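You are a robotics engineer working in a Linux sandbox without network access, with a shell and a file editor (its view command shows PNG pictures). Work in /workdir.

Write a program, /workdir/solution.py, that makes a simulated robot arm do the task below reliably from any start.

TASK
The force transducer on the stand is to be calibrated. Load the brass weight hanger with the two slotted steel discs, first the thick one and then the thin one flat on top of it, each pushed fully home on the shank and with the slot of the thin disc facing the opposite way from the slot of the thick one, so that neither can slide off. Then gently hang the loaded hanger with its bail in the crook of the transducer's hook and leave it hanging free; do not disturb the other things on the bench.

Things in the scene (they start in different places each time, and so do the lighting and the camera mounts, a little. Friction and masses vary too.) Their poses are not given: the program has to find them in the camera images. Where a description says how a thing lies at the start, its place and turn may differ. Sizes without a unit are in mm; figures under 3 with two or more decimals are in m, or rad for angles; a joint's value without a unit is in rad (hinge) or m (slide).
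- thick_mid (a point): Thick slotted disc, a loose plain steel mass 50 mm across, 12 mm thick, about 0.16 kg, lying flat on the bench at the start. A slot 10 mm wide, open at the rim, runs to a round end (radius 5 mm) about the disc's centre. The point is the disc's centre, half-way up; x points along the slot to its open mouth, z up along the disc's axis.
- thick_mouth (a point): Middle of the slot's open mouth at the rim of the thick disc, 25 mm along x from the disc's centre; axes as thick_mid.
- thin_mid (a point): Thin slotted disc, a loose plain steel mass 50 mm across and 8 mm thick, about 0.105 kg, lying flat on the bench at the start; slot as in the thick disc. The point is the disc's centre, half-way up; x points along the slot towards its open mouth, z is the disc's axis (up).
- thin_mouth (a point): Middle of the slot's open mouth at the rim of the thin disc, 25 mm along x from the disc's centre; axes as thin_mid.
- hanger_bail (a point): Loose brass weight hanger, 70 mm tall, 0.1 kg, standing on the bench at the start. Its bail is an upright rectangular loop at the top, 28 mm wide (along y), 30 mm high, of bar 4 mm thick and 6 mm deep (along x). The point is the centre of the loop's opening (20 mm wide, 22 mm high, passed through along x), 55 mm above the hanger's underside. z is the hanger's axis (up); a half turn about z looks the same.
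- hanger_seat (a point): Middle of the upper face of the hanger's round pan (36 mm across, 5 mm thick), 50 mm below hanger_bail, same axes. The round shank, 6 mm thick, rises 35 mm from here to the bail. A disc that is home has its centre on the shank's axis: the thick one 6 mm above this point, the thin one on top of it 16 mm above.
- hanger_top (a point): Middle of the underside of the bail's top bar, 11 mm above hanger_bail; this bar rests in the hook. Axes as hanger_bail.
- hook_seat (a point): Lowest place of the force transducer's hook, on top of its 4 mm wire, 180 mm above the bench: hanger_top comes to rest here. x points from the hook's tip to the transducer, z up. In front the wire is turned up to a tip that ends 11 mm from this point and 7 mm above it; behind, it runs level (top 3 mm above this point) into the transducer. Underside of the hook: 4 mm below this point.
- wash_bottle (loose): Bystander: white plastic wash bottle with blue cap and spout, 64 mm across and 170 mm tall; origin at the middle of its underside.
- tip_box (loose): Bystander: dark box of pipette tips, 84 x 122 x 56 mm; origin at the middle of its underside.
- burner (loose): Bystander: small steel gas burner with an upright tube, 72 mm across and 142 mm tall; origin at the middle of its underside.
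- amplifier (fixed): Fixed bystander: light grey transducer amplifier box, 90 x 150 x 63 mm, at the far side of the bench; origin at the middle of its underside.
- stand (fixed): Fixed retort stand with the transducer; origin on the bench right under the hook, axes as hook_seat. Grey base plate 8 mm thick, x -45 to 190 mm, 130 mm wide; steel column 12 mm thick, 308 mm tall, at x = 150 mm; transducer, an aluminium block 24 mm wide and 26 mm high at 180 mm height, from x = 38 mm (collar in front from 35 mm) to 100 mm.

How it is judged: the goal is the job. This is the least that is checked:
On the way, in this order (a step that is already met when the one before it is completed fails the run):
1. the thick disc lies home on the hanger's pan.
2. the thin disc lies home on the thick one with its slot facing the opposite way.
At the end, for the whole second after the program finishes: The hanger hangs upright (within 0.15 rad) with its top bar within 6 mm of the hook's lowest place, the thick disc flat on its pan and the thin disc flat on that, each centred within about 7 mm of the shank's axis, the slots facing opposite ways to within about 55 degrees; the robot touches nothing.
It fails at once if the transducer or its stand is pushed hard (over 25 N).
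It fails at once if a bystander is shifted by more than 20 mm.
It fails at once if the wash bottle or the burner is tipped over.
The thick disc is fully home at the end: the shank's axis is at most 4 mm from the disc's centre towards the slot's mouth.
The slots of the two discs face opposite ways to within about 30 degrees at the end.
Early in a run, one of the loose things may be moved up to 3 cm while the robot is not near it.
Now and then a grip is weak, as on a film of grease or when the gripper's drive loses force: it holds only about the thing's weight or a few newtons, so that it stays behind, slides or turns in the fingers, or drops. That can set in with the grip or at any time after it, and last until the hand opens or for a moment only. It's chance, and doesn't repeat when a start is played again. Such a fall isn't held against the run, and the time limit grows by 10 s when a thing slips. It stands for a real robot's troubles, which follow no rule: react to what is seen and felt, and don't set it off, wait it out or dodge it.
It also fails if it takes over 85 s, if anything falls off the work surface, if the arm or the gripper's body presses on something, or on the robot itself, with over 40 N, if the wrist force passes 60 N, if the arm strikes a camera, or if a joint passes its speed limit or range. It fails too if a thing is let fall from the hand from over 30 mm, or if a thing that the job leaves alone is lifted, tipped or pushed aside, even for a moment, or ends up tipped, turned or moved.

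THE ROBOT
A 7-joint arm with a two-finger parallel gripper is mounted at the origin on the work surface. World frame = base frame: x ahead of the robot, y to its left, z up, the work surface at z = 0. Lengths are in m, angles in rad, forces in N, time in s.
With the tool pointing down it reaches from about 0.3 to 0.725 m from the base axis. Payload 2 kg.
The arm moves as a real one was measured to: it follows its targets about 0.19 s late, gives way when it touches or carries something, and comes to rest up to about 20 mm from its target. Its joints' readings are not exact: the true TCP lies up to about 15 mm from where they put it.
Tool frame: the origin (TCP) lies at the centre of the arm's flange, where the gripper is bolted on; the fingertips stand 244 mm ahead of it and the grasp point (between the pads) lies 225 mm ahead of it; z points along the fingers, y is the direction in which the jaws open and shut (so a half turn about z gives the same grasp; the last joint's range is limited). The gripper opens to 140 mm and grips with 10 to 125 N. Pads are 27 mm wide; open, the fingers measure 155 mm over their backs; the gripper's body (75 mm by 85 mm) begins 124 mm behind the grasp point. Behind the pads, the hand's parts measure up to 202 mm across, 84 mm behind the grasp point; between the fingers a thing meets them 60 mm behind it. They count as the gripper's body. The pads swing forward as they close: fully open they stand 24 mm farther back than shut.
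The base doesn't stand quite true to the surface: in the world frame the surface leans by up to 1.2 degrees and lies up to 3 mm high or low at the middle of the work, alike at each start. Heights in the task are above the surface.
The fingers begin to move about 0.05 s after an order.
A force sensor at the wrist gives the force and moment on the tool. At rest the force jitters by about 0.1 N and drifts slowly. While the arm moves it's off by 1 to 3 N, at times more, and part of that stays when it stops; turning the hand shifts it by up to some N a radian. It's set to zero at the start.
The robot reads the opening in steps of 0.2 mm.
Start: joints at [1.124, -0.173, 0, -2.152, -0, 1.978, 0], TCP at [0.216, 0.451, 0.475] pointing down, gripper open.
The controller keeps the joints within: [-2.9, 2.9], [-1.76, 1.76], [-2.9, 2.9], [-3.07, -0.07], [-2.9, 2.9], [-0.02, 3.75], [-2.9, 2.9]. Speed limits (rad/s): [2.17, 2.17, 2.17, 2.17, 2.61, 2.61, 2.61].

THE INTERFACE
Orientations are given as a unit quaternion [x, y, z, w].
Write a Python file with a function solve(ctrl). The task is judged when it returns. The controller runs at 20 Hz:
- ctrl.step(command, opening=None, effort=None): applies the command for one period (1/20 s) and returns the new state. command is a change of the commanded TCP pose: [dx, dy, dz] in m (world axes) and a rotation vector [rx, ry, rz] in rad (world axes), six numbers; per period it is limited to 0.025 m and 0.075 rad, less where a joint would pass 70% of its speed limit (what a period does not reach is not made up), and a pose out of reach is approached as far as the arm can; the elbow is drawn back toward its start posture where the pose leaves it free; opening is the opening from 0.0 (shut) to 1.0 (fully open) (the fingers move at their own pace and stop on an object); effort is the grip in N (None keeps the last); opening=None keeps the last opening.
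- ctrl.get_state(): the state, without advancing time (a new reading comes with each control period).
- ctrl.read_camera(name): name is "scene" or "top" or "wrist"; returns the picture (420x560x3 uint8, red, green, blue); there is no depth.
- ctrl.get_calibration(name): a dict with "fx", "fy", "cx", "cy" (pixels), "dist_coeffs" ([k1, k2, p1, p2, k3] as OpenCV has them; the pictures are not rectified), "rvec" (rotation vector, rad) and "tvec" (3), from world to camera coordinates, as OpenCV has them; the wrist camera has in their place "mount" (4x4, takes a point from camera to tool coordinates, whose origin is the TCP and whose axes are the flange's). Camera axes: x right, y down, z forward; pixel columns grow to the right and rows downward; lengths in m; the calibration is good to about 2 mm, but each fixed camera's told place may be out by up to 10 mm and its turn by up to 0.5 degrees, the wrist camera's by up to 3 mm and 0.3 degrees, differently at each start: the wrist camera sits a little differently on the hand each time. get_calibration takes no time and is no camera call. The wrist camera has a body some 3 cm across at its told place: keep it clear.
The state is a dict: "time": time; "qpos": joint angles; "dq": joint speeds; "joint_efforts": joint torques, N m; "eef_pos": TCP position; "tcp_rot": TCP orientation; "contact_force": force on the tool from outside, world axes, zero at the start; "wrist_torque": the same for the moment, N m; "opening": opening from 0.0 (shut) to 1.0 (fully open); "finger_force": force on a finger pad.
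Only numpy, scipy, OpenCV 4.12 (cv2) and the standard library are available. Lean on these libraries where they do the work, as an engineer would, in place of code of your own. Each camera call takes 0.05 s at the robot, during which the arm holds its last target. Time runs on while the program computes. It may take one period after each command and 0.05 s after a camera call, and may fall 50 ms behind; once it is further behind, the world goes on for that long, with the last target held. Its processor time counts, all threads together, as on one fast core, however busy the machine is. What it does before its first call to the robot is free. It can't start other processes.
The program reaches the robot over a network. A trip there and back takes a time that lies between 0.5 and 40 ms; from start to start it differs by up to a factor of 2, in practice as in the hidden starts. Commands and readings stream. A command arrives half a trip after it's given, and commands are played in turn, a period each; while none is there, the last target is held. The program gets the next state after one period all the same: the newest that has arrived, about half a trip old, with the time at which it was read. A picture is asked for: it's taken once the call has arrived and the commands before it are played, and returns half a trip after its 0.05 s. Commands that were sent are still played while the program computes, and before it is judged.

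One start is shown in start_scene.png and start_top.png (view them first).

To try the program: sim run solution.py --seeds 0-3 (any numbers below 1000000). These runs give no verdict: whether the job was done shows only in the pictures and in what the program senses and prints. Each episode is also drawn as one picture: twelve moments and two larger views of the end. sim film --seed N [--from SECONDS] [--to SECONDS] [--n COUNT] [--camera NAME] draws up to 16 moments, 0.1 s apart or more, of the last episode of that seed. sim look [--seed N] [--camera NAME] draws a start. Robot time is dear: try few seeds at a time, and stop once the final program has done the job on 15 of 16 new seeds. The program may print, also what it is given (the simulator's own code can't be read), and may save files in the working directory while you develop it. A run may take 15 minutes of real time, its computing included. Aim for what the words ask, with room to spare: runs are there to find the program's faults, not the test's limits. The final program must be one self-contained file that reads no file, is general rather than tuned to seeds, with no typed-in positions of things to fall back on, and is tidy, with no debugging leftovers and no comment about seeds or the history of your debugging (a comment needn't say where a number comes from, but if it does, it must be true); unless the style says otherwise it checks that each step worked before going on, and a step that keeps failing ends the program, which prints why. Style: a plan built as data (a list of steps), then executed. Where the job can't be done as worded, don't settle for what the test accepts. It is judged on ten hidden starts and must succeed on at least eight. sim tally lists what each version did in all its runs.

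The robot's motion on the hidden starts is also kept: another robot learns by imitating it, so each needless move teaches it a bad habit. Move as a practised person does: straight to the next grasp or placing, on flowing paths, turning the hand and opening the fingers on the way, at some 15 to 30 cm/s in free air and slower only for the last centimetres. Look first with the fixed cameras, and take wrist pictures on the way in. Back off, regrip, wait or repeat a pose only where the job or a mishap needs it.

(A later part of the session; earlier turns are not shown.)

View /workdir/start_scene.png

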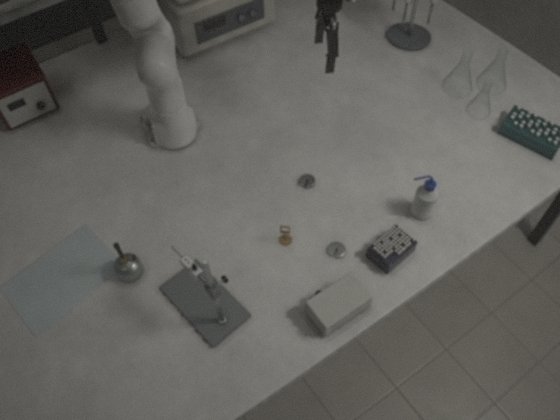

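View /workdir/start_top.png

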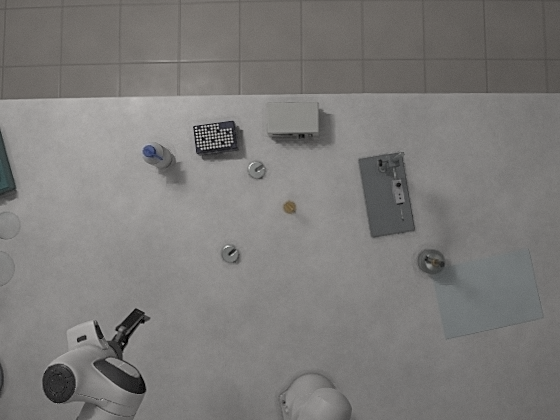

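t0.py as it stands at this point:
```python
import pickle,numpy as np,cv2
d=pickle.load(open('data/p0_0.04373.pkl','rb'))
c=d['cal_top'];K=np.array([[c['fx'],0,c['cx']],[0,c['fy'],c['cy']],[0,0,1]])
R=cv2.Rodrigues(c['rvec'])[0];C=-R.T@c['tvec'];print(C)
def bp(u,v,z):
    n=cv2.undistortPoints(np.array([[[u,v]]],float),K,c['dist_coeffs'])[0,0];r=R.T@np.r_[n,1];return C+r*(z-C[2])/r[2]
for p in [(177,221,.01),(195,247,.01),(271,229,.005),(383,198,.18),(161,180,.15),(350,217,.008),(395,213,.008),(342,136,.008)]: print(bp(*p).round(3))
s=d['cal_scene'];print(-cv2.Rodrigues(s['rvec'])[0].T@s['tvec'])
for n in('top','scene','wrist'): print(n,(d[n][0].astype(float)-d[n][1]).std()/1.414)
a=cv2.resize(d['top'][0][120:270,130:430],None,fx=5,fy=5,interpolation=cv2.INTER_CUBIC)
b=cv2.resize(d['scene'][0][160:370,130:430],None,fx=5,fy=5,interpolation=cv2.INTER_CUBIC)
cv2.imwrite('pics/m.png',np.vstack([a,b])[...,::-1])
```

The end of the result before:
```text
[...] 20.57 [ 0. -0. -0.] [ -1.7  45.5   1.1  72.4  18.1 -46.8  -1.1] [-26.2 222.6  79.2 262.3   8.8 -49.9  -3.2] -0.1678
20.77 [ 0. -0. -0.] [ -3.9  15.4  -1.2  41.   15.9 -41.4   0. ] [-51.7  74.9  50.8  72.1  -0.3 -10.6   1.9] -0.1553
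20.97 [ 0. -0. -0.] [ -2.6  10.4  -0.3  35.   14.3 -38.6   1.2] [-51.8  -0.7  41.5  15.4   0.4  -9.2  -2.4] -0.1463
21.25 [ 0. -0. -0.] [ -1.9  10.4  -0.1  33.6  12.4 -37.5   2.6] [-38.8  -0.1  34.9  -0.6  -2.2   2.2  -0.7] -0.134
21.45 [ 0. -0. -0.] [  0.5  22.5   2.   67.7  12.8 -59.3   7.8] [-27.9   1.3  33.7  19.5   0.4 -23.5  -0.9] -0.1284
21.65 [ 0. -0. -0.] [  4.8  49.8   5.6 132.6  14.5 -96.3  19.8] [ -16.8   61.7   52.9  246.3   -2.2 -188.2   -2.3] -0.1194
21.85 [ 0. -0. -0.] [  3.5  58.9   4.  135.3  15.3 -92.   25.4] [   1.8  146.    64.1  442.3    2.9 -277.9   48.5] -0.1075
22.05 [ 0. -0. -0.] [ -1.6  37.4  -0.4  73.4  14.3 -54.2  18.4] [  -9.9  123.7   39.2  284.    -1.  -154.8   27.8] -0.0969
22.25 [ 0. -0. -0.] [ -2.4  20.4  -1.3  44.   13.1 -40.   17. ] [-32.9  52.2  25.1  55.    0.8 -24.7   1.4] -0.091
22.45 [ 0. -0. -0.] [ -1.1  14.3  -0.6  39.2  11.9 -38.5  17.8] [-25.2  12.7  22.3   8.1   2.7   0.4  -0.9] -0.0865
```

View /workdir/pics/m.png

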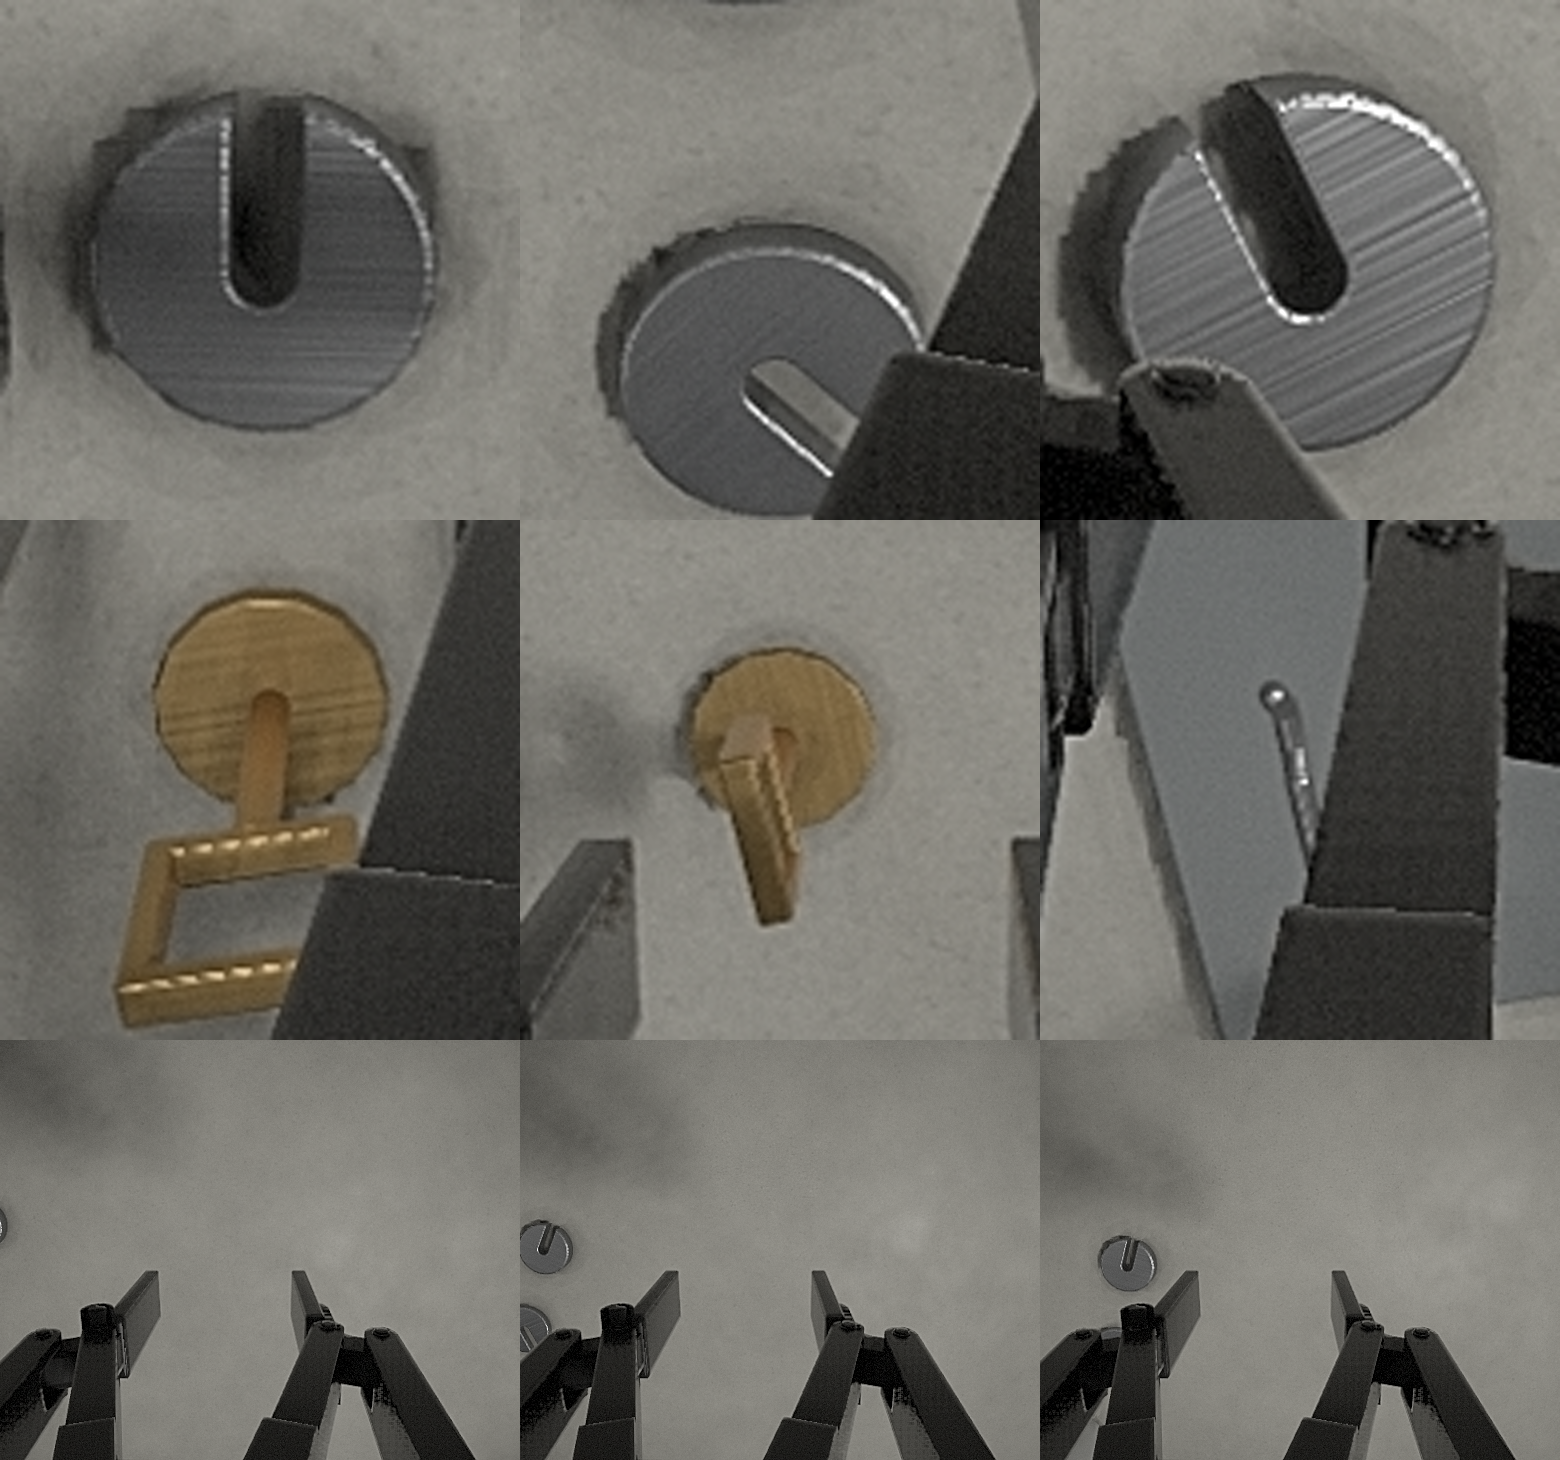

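```bash
cd /workdir; for s in $(seq 24 79); do for c in top scene; do f=$(sim look --seed $s --camera $c | awk '{print $2}'); mv $f looks/${c}_$s.png; done; done
mkdir -p src; cat > src/a_head.py <<'E'
"""Load the weight hanger with the two slotted discs and hang it on the transducer's hook.

The fixed cameras give a rough layout, from which a plan (a list of steps) is built. Each step
refines its target with wrist pictures taken on the way in, finds heights by touch and checks
its own result. Lengths are in m. A hand pose is [x, y, z, yaw] of the point between the
fingertips, with the tool pointing down; the pose of a thing is [x, y, z, yaw] too.
"""
import itertools
from dataclasses import dataclass, field

import cv2
import numpy as np
from scipy import ndimage
from scipy.spatial.transform import Rotation

cv2.setNumThreads(1)

MM = 0.001
PERIOD = 0.05

# The things.
DISC_RADIUS, SLOT_RADIUS = 25 * MM, 5 * MM
THICKNESS = {"thick": 12 * MM, "thin": 8 * MM}
PAN_RADIUS, PAN_TOP = 18 * MM, 5 * MM
BAIL_WIDTH, BAIL_BOTTOM, BAR_UNDERSIDE, HANGER_HEIGHT = 28 * MM, 40 * MM, 66 * MM, 70 * MM
HOOK_HEIGHT, PLATE_TOP = 180 * MM, 8 * MM
PLATE = np.array([[-45, -65], [190, -65], [190, 65], [-45, 65]]) * MM

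# The robot.
TOOL_LENGTH, STROKE, PAD_WIDTH = 244 * MM, 140 * MM, 27 * MM
REACH = (0.3, 0.78)


class StepFailed(Exception):
    """A step's check found that the step did not work."""


def wrap(angle, period=2 * np.pi):
    return (angle + period / 2) % period - period / 2


def heading(angle):
    return np.stack([np.cos(angle), np.sin(angle)], -1)


def yaw_matrix(yaw):
    c, s = np.cos(yaw), np.sin(yaw)
    return np.array([[c, -s, 0], [s, c, 0], [0, 0, 1]])


def placed(points, pose):
    """Points of a thing's own frame in the world."""
    return points @ yaw_matrix(pose[3]).T + pose[:3]


E
cat > src/b_vision.py <<'E'
# ---------------------------------------------------------------- pictures

class Lens:
    """A camera's intrinsics and its undistortion map."""

    def __init__(self, cal):
        self.K = np.array([[cal["fx"], 0, cal["cx"]], [0, cal["fy"], cal["cy"]], [0, 0, 1]])
        self.maps = cv2.initUndistortRectifyMap(
            self.K, np.asarray(cal["dist_coeffs"], float), None, self.K, (560, 420), cv2.CV_32FC1)

    def undistort(self, image):
        return cv2.remap(np.float32(image), *self.maps, cv2.INTER_CUBIC,
                         borderMode=cv2.BORDER_REPLICATE)


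@dataclass
class View:
    """An undistorted picture with the pose it was taken from."""
    rgb: np.ndarray
    K: np.ndarray
    axes: np.ndarray        # the camera's axes in the world, as columns
    centre: np.ndarray
    clear: np.ndarray = field(default_factory=lambda: np.ones((420, 560), np.float32))

    def project(self, points):
        pixels = (points - self.centre) @ self.axes @ self.K.T
        return pixels[..., :2] / pixels[..., 2:]

    def at_height(self, point, z):
        """Where the line of sight through a point meets a level plane."""
        ray = point - self.centre
        return self.centre + ray * (z - self.centre[2]) / ray[2]


def grey(rgb):
    return cv2.cvtColor(rgb, cv2.COLOR_RGB2GRAY)


def warmth(rgb):
    """Near 0 on grey things, about 0.4 on brass and negative on blue, whatever the light."""
    red, _, blue = cv2.split(rgb)
    return (red - blue) / (red + blue + 20)


def sample(image, pixels):
    """The image's values at an (n, m, 2) array of pixel positions; 0 outside the image."""
    return cv2.remap(image, np.float32(pixels), None, cv2.INTER_LINEAR)


class Chart:
    """A square piece of a view, redrawn to scale as if everything lay in one level plane."""

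    def __init__(self, view, middle, half_size, cell):
        self.cell, self.z = cell, middle[2]
        self.corner = np.asarray(middle[:2]) - half_size
        basis = np.c_[[cell, 0, 0], [0, cell, 0], np.r_[self.corner, self.z] - view.centre]
        homography = view.K @ view.axes.T @ basis
        size = (int(2 * half_size / cell) + 1,) * 2
        flags = cv2.INTER_LINEAR | cv2.WARP_INVERSE_MAP
        self.rgb = cv2.warpPerspective(view.rgb, homography, size, flags=flags,
                                       borderMode=cv2.BORDER_REPLICATE)
        self.clear = cv2.warpPerspective(view.clear, homography, size, flags=flags)

    def xy(self, pixel):
        return self.corner + np.asarray(pixel) * self.cell

    def pixel(self, xy):
        return (xy - self.corner) / self.cell

    def distance_from(self, xy):
        dx, dy = (self.xy(np.arange(len(self.rgb))[:, None]) - xy).T
        return np.hypot(dx[None, :], dy[:, None])

    def edges(self, faint):
        """Cosine and sine of twice the edge direction, fading out for edges fainter than given."""
        shade = cv2.GaussianBlur(np.log(np.maximum(grey(self.rgb), 0) + 15), (0, 0), 0.7)
        gx, gy = (cv2.Scharr(shade, cv2.CV_32F, *order, scale=1 / 32) for order in ((1, 0), (0, 1)))
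        weight = self.clear / (gx * gx + gy * gy + faint ** 2)
        return (gx * gx - gy * gy) * weight, 2 * gx * gy * weight

    def _offsets(self, radius):
        n = int(radius / self.cell) + 2
        dy, dx = np.mgrid[-n:n + 1, -n:n + 1]
        return np.hypot(dx, dy) - radius / self.cell, np.arctan2(dy, dx)

    def ring_score(self, edges, radius):
        """For each place, how well a circle about it runs along edges (1 at best)."""
        off, angle = self._offsets(radius)
        ring = np.maximum(0, 1 - abs(off))
        return sum(cv2.filter2D(part, -1, ring * wave(2 * angle) / ring.sum())
                   for part, wave in zip(edges, (np.cos, np.sin)))

    def spot_mean(self, image, radius):
        spot = np.clip(0.5 - self._offsets(radius)[0], 0, 1)
        return cv2.filter2D(np.float32(image), -1, spot / spot.sum())

    def match(self, edges, outline, places, yaws):
        """The best (score, place, yaw) for an outline, given as points and normal directions."""
        points, normals = outline
        turned = np.stack([points @ yaw_matrix(yaw)[:2, :2].T for yaw in yaws]) / self.cell
        pixels = np.float32(self.pixel(places))[:, None] + np.float32(turned).reshape(1, -1, 2)
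        doubled = np.float32(2 * (normals + yaws[:, None]))
        score = sum((sample(part, pixels).reshape(-1, *doubled.shape) * wave(doubled)).mean(-1)
                    for part, wave in zip(edges, (np.cos, np.sin)))
        i, j = np.unravel_index(score.argmax(), score.shape)
        return score[i, j], places[i], yaws[j]


def grid(middle, half_size, count):
    steps = np.linspace(-half_size, half_size, count)
    return middle + np.array(list(itertools.product(steps, steps)))


def disc_outline(inset=0.0):
    rim = np.linspace(0.28, 2 * np.pi - 0.28, 44)
    end = np.linspace(0.6 * np.pi, 1.4 * np.pi, 6)
    along = np.linspace(0, 22 * MM, 11)
    half = SLOT_RADIUS + inset
    points = np.vstack([heading(rim) * (DISC_RADIUS - inset), heading(end) * half,
                        np.c_[along, np.full(11, half)], np.c_[along, np.full(11, -half)]])
    return points, np.r_[rim, end + np.pi, np.repeat([-np.pi / 2, np.pi / 2], 11)]


def polygon_outline(corners, per_side):
    sides = np.roll(corners, -1, 0) - corners
    share = (np.arange(per_side)[:, None] + 0.5) / per_side
    points = (corners[:, None] + share * sides[:, None]).reshape(-1, 2)
    return points, np.repeat(np.arctan2(-sides[:, 0], sides[:, 1]), per_side)


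def peaks(score, count, spacing):
    """The highest places of a score image as (value, pixel), at least a spacing apart."""
    score = score.copy()
    for _ in range(count):
        _, value, _, pixel = cv2.minMaxLoc(score)
        yield value, pixel
        cv2.circle(score, pixel, int(spacing), -1.0, -1)


def find_discs(chart, allowed, count):
    """Candidates for slotted discs in a chart as (score, pose of the upper face), best first."""
    edges = chart.edges(0.025)
    rings = chart.ring_score(edges, DISC_RADIUS - 0.5 * MM) * allowed
    outline, yaws = disc_outline(0.3 * MM), np.radians(np.arange(0, 360, 6))
    found = []
    for _, pixel in peaks(rings, count, DISC_RADIUS / chart.cell):
        score, xy, yaw = chart.match(edges, outline, grid(chart.xy(pixel), 1.4 * chart.cell, 5), yaws)
        found.append((score, np.r_[xy, chart.z, yaw]))
    return sorted(found, key=lambda item: -item[0])


E
cat > src/c_survey.py <<'E'
# ---------------------------------------------------------------- the fixed cameras

def bench_chart(view, z, cell):
    """A chart of the bench ahead of the robot, and which of its places the arm can reach."""
    chart = Chart(view, [0.65, 0, z], 0.5, cell)
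    distance = chart.distance_from([0, 0])
    return chart, (distance > REACH[0]) & (distance < REACH[1]) & (chart.clear > 0.99)


def survey_hanger(top):
    chart, reachable = bench_chart(top, 10 * MM, 2.5 * MM)
    warm = warmth(chart.rgb)
    brass = np.clip((warm - np.median(warm[reachable])) / 0.2, 0, 1)
    _, value, _, pixel = cv2.minMaxLoc(chart.spot_mean(brass, PAN_RADIUS) * reachable)
    if value < 0.5:
        raise StepFailed("the top camera does not show the hanger")
    return np.r_[chart.xy(pixel), 0, 0]


def survey_discs(top):
    """Things that look like slotted discs lying by themselves, best first."""
    chart, reachable = bench_chart(top, 10 * MM, 2 * MM)
    warm = warmth(chart.rgb)
    tint = chart.spot_mean(abs(cv2.blur(warm, (3, 3)) - np.median(warm[reachable])), DISC_RADIUS)
    return find_discs(chart, reachable & (tint < 0.08), 8)


def survey_stand(top):
    """The stand's pose from the outline of its base plate; the hook faces the robot."""
    chart, _ = bench_chart(top, PLATE_TOP, 6 * MM)
    edges = cv2.merge(chart.edges(0.04))
    middle = PLATE.mean(0)
    points, normals = polygon_outline(PLATE - middle, 40)
    best, half = (-np.inf,), 24
    for yaw in np.radians(np.arange(-88, 92, 4)):
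        template = np.zeros((2 * half + 1, 2 * half + 1, 2), np.float32)
        cols, rows = np.rint(points @ yaw_matrix(yaw)[:2, :2].T / chart.cell + half).astype(int).T
        np.add.at(template, (rows, cols), heading(2 * (normals + yaw)))
        _, value, _, pixel = cv2.minMaxLoc(cv2.matchTemplate(edges, template, cv2.TM_CCORR))
        best = max(best, (value, yaw, pixel))
    _, yaw, pixel = best
    xy = chart.xy(np.add(pixel, half))
    chart = Chart(top, np.r_[xy, PLATE_TOP], 0.17, 2.5 * MM)
    score, xy, yaw = chart.match(chart.edges(0.08), (points[::2], normals[::2]), grid(xy, 6 * MM, 13),
                                 yaw + np.radians(np.arange(-4, 4.1, 0.5)))
    if heading(yaw) @ xy < 0:
        yaw += np.pi
    return score, np.r_[xy - heading(yaw) * middle[0], 0, yaw]


E
cat > t2.py <<'E'
import pickle,time
exec(open('src/a_head.py').read()+open('src/b_vision.py').read()+open('src/c_survey.py').read())
d=pickle.load(open('data/p0_0.04373.pkl','rb'))
L={n:Lens(d['cal_'+n]) for n in('top','scene')}
def view(n,s):
    c=d['cal_'+n];R=cv2.Rodrigues(c['rvec'])[0]
    return View(L[n].undistort(cv2.imread(f'looks/{n}_{s}.png')[...,::-1]),L[n].K,R.T,-R.T@c['tvec'])
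if __name__=='__main__':
  tiles=[]
  for s in range(80):
    top=view('top',s);t=time.time();h=survey_hanger(top);t1=time.time();ds=survey_discs(top);t2=time.time();sc,st=survey_stand(top);t3=time.time()
    print(s,h[:2].round(3),[round(float(x[0]),2) for x in ds[:4]],ds[0][1][:2].round(2),ds[1][1][:2].round(2),ds[2][1][:2].round(2),'%.2f'%sc,st.round(2),'%.0f %.0f %.0f'%((t1-t)*1e3,(t2-t1)*1e3,(t3-t2)*1e3))
    for _,p in ds[:2]:
        c=Chart(top,p[:3],.0475,.001);im=np.ascontiguousarray(c.rgb[:95,:95]);cv2.circle(im,c.pixel(p[:2]+heading(p[3])*.035).astype(int),2,(255,0,0),-1);cv2.putText(im,str(s),(0,10),0,.4,(0,0,255));tiles.append(im)
  cv2.imwrite('pics/m.png',np.vstack([np.hstack(tiles[i*16:i*16+16]) for i in range(10)])[...,::-1].clip(0,255).astype('u1'))
E
python3 t2.py
```

View /workdir/pics/m.png

```text
0 [0.518 0.085] [0.8, 0.68, 0.42, 0.41] [0.46 0.31] [0.54 0.36] [ 0.42 -0.31] 0.32 [ 0.6  -0.21  0.    0.1 ] 16 63 107
1 [0.468 0.113] [0.53, 0.53, 0.53, 0.48] [0.59 0.21] [ 0.41 -0.31] [0.4  0.34] 0.60 [ 0.66 -0.14  0.   -0.02] 12 62 101
2 [0.57 0.06] [0.7, 0.51, 0.51, 0.49] [0.61 0.36] [ 0.44 -0.26] [0.48 0.21] 0.48 [ 0.67 -0.19  0.    0.27] 11 59 102
3 [0.54  0.078] [0.54, 0.47, 0.45, 0.43] [0.57 0.25] [ 0.43 -0.32] [ 0.43 -0.35] 0.53 [ 0.56 -0.13  0.    0.  ] 12 58 101
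4 [0.552 0.115] [0.67, 0.57, 0.5, 0.41] [0.53 0.31] [ 0.43 -0.31] [0.52 0.2 ] 0.48 [ 0.56 -0.19  0.    0.1 ] 11 58 102
5 [0.5   0.008] [0.58, 0.52, 0.48, 0.4] [0.53 0.23] [0.67 0.17] [ 0.42 -0.29] 0.59 [ 0.65 -0.15  0.   -0.12] 11 57 101
6 [ 0.452 -0.11 ] [0.51, 0.5, 0.48, 0.39] [ 0.39 -0.35] [0.56 0.33] [0.41 0.31] 0.46 [ 0.53 -0.22  0.   -0.3 ] 11 59 105
7 [0.59  0.032] [0.57, 0.56, 0.52, 0.4] [0.48 0.31] [0.38 0.25] [ 0.45 -0.36] 0.57 [ 0.54 -0.14  0.    0.34] 11 60 103
8 [0.622 0.078] [0.65, 0.62, 0.61, 0.41] [0.52 0.36] [0.67 0.17] [ 0.37 -0.3 ] 0.68 [ 0.49 -0.18  0.   -0.24] 12 61 101
9 [0.425 0.095] [0.73, 0.66, 0.47, 0.44] [0.5  0.37] [0.41 0.17] [ 0.42 -0.33] 0.50 [ 0.65 -0.13  0.   -0.1 ] 13 60 102
10 [0.525 0.062] [0.55, 0.5, 0.46, 0.4] [0.47 0.29] [ 0.42 -0.31] [0.67 0.2 ] 0.51 [ 0.65 -0.22  0.   -0.36] 11 65 103
11 [0.51  0.103] [0.62, 0.45, 0.44, 0.41] [0.37 0.3 ] [0.67 0.37] [ 0.38 -0.4 ] 0.51 [ 0.55 -0.34  0.   -0.19] 12 61 106
12 [0.438 0.057] [0.65, 0.61, 0.44, 0.42] [0.58 0.27] [ 0.46 -0.33] [ 0.68 -0.17] 0.47 [ 0.6  -0.13  0.    0.  ] 12 63 105
13 [ 0.64  -0.035] [0.8, 0.77, 0.46, 0.42] [0.57 0.37] [0.49 0.25] [ 0.43 -0.32] 0.49 [ 0.67 -0.19  0.    0.07] 11 62 105
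14 [0.615 0.1  ] [0.55, 0.53, 0.4, 0.34] [0.55 0.31] [0.43 0.14] [ 0.36 -0.37] 0.58 [ 0.68 -0.17  0.   -0.03] 12 58 104
15 [0.65  0.052] [0.59, 0.56, 0.48, 0.39] [0.58 0.17] [0.43 0.16] [ 0.48 -0.37] 0.25 [0.84 0.05 0.   4.69] 12 61 102
16 [0.53  0.055] [0.59, 0.58, 0.5, 0.44] [0.35 0.31] [0.61 0.13] [0.64 0.36] 0.59 [ 0.49 -0.08  0.    0.2 ] 11 59 102
17 [ 0.57  -0.118] [0.65, 0.59, 0.41, 0.38] [0.44 0.21] [0.53 0.15] [ 0.45 -0.36] 0.49 [ 0.68 -0.18  0.   -0.08] 12 61 102
18 [ 0.558 -0.032] [0.52, 0.5, 0.44, 0.43] [0.53 0.15] [0.71 0.12] [ 0.41 -0.34] 0.60 [ 0.58 -0.2   0.    0.1 ] 11 60 103
19 [0.542 0.093] [0.58, 0.56, 0.47, 0.46] [ 0.42 -0.35] [0.34 0.27] [0.58 0.33] 0.53 [ 0.59 -0.25  0.   -0.06] 11 62 106
20 [0.635 0.01 ] [0.59, 0.54, 0.45, 0.37] [0.54 0.14] [ 0.42 -0.36] [0.68 0.12] 0.58 [ 0.53 -0.21  0.    0.04] 11 59 104
21 [ 0.5  -0.03] [0.53, 0.51, 0.42, 0.39] [0.66 0.17] [0.49 0.2 ] [ 0.44 -0.26] 0.58 [ 0.63 -0.19  0.   -0.07] 12 58 105
22 [0.542 0.047] [0.6, 0.54, 0.5, 0.42] [0.47 0.22] [0.58 0.15] [ 0.41 -0.35] 0.47 [ 0.53 -0.21  0.    0.05] 10 55 98
23 [0.515 0.07 ] [0.66, 0.51, 0.45, 0.39] [0.53 0.24] [0.41 0.23] [ 0.43 -0.32] 0.54 [ 0.59 -0.11  0.    0.1 ] 12 59 103
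24 [ 0.608 -0.042] [0.75, 0.68, 0.44, 0.37] [0.52 0.14] [0.39 0.27] [ 0.39 -0.3 ] 0.51 [ 0.52 -0.22  0.   -0.46] 11 59 101
25 [ 0.608 -0.055] [0.58, 0.54, 0.52, 0.37] [0.66 0.21] [ 0.45 -0.34] [0.4  0.18] 0.38 [ 0.66 -0.3   0.   -0.17] 11 60 103
26 [0.44  0.095] [0.54, 0.53, 0.45, 0.38] [0.52 0.28] [ 0.37 -0.29] [0.53 0.12] 0.53 [ 0.6  -0.27  0.   -0.19] 11 60 106
27 [0.485 0.125] [0.65, 0.58, 0.5, 0.33] [0.52 0.25] [0.61 0.08] [ 0.43 -0.35] 0.58 [ 0.61 -0.32  0.   -0.09] 12 63 107
28 [0.44  0.118] [0.68, 0.64, 0.52, 0.41] [0.48 0.34] [0.62 0.29] [0.74 0.18] 0.50 [ 0.57 -0.25  0.   -0.17] 11 61 105
29 [0.442 0.14 ] [0.69, 0.68, 0.48, 0.43] [0.61 0.22] [0.48 0.3 ] [ 0.45 -0.38] 0.62 [ 0.61 -0.24  0.    0.14] 12 62 111
30 [ 0.615 -0.042] [0.67, 0.65, 0.59, 0.49] [0.63 0.2 ] [0.35 0.33] [ 0.42 -0.32] 0.54 [ 0.57 -0.2   0.   -0.05] 12 63 104
31 [ 0.46  -0.047] [0.52, 0.5, 0.5, 0.38] [ 0.44 -0.35] [0.65 0.23] [0.5  0.14] 0.41 [ 0.51 -0.21  0.   -0.29] 11 60 107
32 [0.525 0.125] [0.68, 0.65, 0.55, 0.49] [0.43 0.3 ] [0.6  0.22] [ 0.5  -0.37] 0.55 [ 0.57 -0.11  0.    0.03] 12 61 107
33 [0.512 0.   ] [0.66, 0.56, 0.47, 0.46] [0.51 0.24] [0.63 0.08] [ 0.39 -0.38] 0.30 [ 0.52 -0.34  0.   -0.17] 13 61 102
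34 [0.598 0.057] [0.67, 0.53, 0.45, 0.43] [0.56 0.17] [0.58 0.32] [ 0.42 -0.33] 0.47 [ 0.58 -0.26  0.   -0.1 ] 12 62 108
35 [0.452 0.083] [0.53, 0.51, 0.5, 0.4] [0.38 0.24] [0.66 0.17] [ 0.39 -0.33] 0.34 [ 0.52 -0.24  0.   -0.37] 12 62 104
36 [0.485 0.003] [0.53, 0.44, 0.43, 0.4] [0.35 0.29] [0.77 0.01] [0.56 0.24] 0.50 [ 0.7  -0.15  0.    0.06] 12 61 102
37 [ 0.528 -0.022] [0.71, 0.48, 0.46, 0.36] [0.34 0.3 ] [ 0.37 -0.33] [0.6  0.26] 0.40 [ 0.54 -0.15  0.    0.15] 12 61 104
38 [ 0.488 -0.02 ] [0.56, 0.52, 0.51, 0.43] [0.48 0.09] [ 0.41 -0.38] [0.58 0.16] 0.46 [ 0.55 -0.26  0.   -0.22] 12 59 101
39 [0.568 0.078] [0.63, 0.5, 0.44, 0.43] [0.53 0.3 ] [ 0.35 -0.43] [ 0.36 -0.41] 0.57 [ 0.5  -0.24  0.   -0.21] 13 61 103
40 [0.43 0.  ] [0.68, 0.52, 0.42, 0.41] [0.54 0.28] [0.42 0.18] [0.22 0.47] 0.59 [ 0.6  -0.25  0.   -0.22] 12 59 103
41 [0.575 0.075] [0.72, 0.6, 0.42, 0.34] [0.47 0.3 ] [0.58 0.17] [ 0.44 -0.32] 0.39 [ 0.56 -0.09  0.    0.23] 11 59 101
42 [0.595 0.012] [0.64, 0.51, 0.49, 0.4] [0.41 0.23] [0.65 0.23] [0.78 0.01] 0.44 [ 0.68 -0.21  0.    0.09] 11 60 104
43 [ 0.532 -0.032] [0.55, 0.5, 0.48, 0.41] [0.44 0.19] [0.59 0.18] [ 0.39 -0.31] 0.53 [ 0.5  -0.2   0.   -0.04] 11 60 100
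44 [0.423 0.162] [0.77, 0.75, 0.51, 0.41] [0.55 0.23] [0.63 0.2 ] [ 0.44 -0.25] 0.54 [ 0.62 -0.22  0.    0.17] 11 57 100
45 [ 0.468 -0.045] [0.69, 0.51, 0.51, 0.47] [0.44 0.3 ] [ 0.41 -0.36] [0.63 0.18] 0.38 [ 0.69 -0.17  0.    0.13] 12 62 103
46 [0.555 0.003] [0.62, 0.53, 0.44, 0.43] [0.62 0.09] [0.52 0.17] [ 0.4  -0.39] 0.49 [ 0.53 -0.26  0.   -0.4 ] 11 59 100
47 [0.438 0.152] [0.8, 0.69, 0.51, 0.36] [0.69 0.21] [0.6  0.23] [ 0.51 -0.3 ] 0.49 [ 0.57 -0.12  0.    0.17] 12 61 104
48 [ 0.52  -0.062] [0.68, 0.52, 0.52, 0.44] [0.51 0.21] [0.46 0.12] [ 0.41 -0.33] 0.44 [ 0.56 -0.35  0.    0.03] 12 63 104
49 [0.518 0.   ] [0.54, 0.5, 0.46, 0.45] [0.6  0.26] [0.46 0.24] [ 0.45 -0.29] 0.49 [ 0.67 -0.11  0.   -0.24] 11 60 100
50 [0.488 0.175] [0.67, 0.51, 0.49, 0.47] [0.41 0.28] [ 0.4  -0.33] [0.56 0.24] 0.43 [ 0.66 -0.26  0.    0.17] 11 59 106
51 [0.468 0.145] [0.51, 0.44, 0.43, 0.43] [0.61 0.18] [0.38 0.23] [ 0.42 -0.36] 0.51 [ 0.58 -0.24  0.   -0.12] 13 62 103
52 [0.54  0.068] [0.68, 0.57, 0.52, 0.41] [0.61 0.25] [ 0.34 -0.29] [0.43 0.27] 0.65 [ 0.49 -0.2   0.    0.01] 11 59 105
53 [0.598 0.062] [0.67, 0.6, 0.44, 0.42] [0.68 0.28] [0.45 0.16] [ 0.5  -0.32] 0.52 [ 0.71 -0.18  0.    0.31] 12 63 106
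54 [0.55  0.108] [0.57, 0.45, 0.45, 0.37] [0.61 0.33] [ 0.4  -0.32] [0.43 0.28] 0.48 [ 0.57 -0.11  0.    0.33] 11 59 100
55 [0.452 0.02 ] [0.56, 0.5, 0.49, 0.43] [0.69 0.26] [0.56 0.33] [ 0.42 -0.33] 0.56 [ 0.69 -0.16  0.    0.03] 11 59 104
56 [0.49 0.04] [0.65, 0.59, 0.41, 0.38] [0.55 0.14] [0.53 0.27] [ 0.7  -0.19] 0.61 [ 0.62 -0.15  0.   -0.06] 11 59 100
57 [0.452 0.025] [0.49, 0.46, 0.44, 0.4] [0.65 0.05] [ 0.41 -0.4 ] [0.5  0.13] 0.54 [ 0.67 -0.24  0.   -0.36] 12 58 100
58 [ 0.592 -0.075] [0.56, 0.54, 0.53, 0.46] [0.4 0.3] [0.69 0.09] [ 0.44 -0.39] 0.39 [ 0.61 -0.27  0.    0.05] 11 59 102
59 [ 0.532 -0.05 ] [0.7, 0.51, 0.48, 0.43] [0.6  0.31] [0.5  0.32] [ 0.37 -0.38] 0.45 [ 0.58 -0.22  0.   -0.32] 12 62 101
60 [0.478 0.125] [0.65, 0.65, 0.54, 0.46] [ 0.42 -0.32] [0.53 0.23] [0.48 0.29] 0.60 [ 0.55 -0.27  0.   -0.17] 11 60 104
61 [0.615 0.167] [0.66, 0.59, 0.55, 0.4] [0.49 0.28] [0.49 0.16] [ 0.43 -0.36] 0.55 [ 0.52 -0.19  0.   -0.26] 12 64 106
62 [0.48  0.025] [0.58, 0.56, 0.43, 0.38] [0.45 0.31] [0.63 0.17] [ 0.45 -0.34] 0.51 [ 0.61 -0.12  0.    0.09] 11 59 101
63 [ 0.522 -0.055] [0.66, 0.53, 0.46, 0.35] [0.44 0.4 ] [0.52 0.31] [ 0.4  -0.31] 0.47 [ 0.51 -0.28  0.   -0.21] 12 60 106
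64 [0.423 0.105] [0.62, 0.49, 0.45, 0.36] [0.48 0.26] [0.63 0.13] [ 0.39 -0.32] 0.49 [ 0.61 -0.12  0.   -0.03] 12 62 111
65 [0.47  0.123] [0.59, 0.58, 0.54, 0.4] [0.41 0.29] [ 0.42 -0.3 ] [0.52 0.31] 0.44 [ 0.6  -0.13  0.    0.09] 12 63 107
66 [0.568 0.093] [0.5, 0.48, 0.47, 0.45] [ 0.41 -0.31] [0.42 0.28] [0.55 0.22] 0.48 [ 0.58 -0.31  0.   -0.19] 12 62 105
67 [ 0.495 -0.018] [0.66, 0.49, 0.46, 0.38] [0.63 0.28] [ 0.38 -0.27] [0.54 0.12] 0.49 [ 0.53 -0.14  0.   -0.3 ] 11 62 105
68 [ 0.588 -0.073] [0.69, 0.55, 0.48, 0.45] [0.62 0.22] [ 0.37 -0.35] [0.45 0.24] 0.34 [ 0.53 -0.26  0.   -0.22] 11 61 108
69 [ 0.638 -0.068] [0.56, 0.52, 0.49, 0.48] [ 0.69 -0.3 ] [0.51 0.32] [0.51 0.22] 0.62 [ 0.52 -0.26  0.    0.  ] 12 63 108
70 [ 0.55  -0.013] [0.59, 0.51, 0.47, 0.42] [0.43 0.18] [ 0.41 -0.37] [0.6  0.14] 0.50 [ 0.66 -0.18  0.    0.1 ] 12 61 108
Traceback (most recent call last):
  File "/workdir/t2.py", line 11, in <module>
    top=view('top',s);t=time.time();h=survey_hanger(top);t1=time.time();ds=survey_discs(top);t2=time.time();sc,st=survey_stand(top);t3=time.time()
                                      ~~~~~~~~~~~~~^^^^^
  File "<string>", line 222, in survey_hanger
StepFailed: the top camera does not show the hanger
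```

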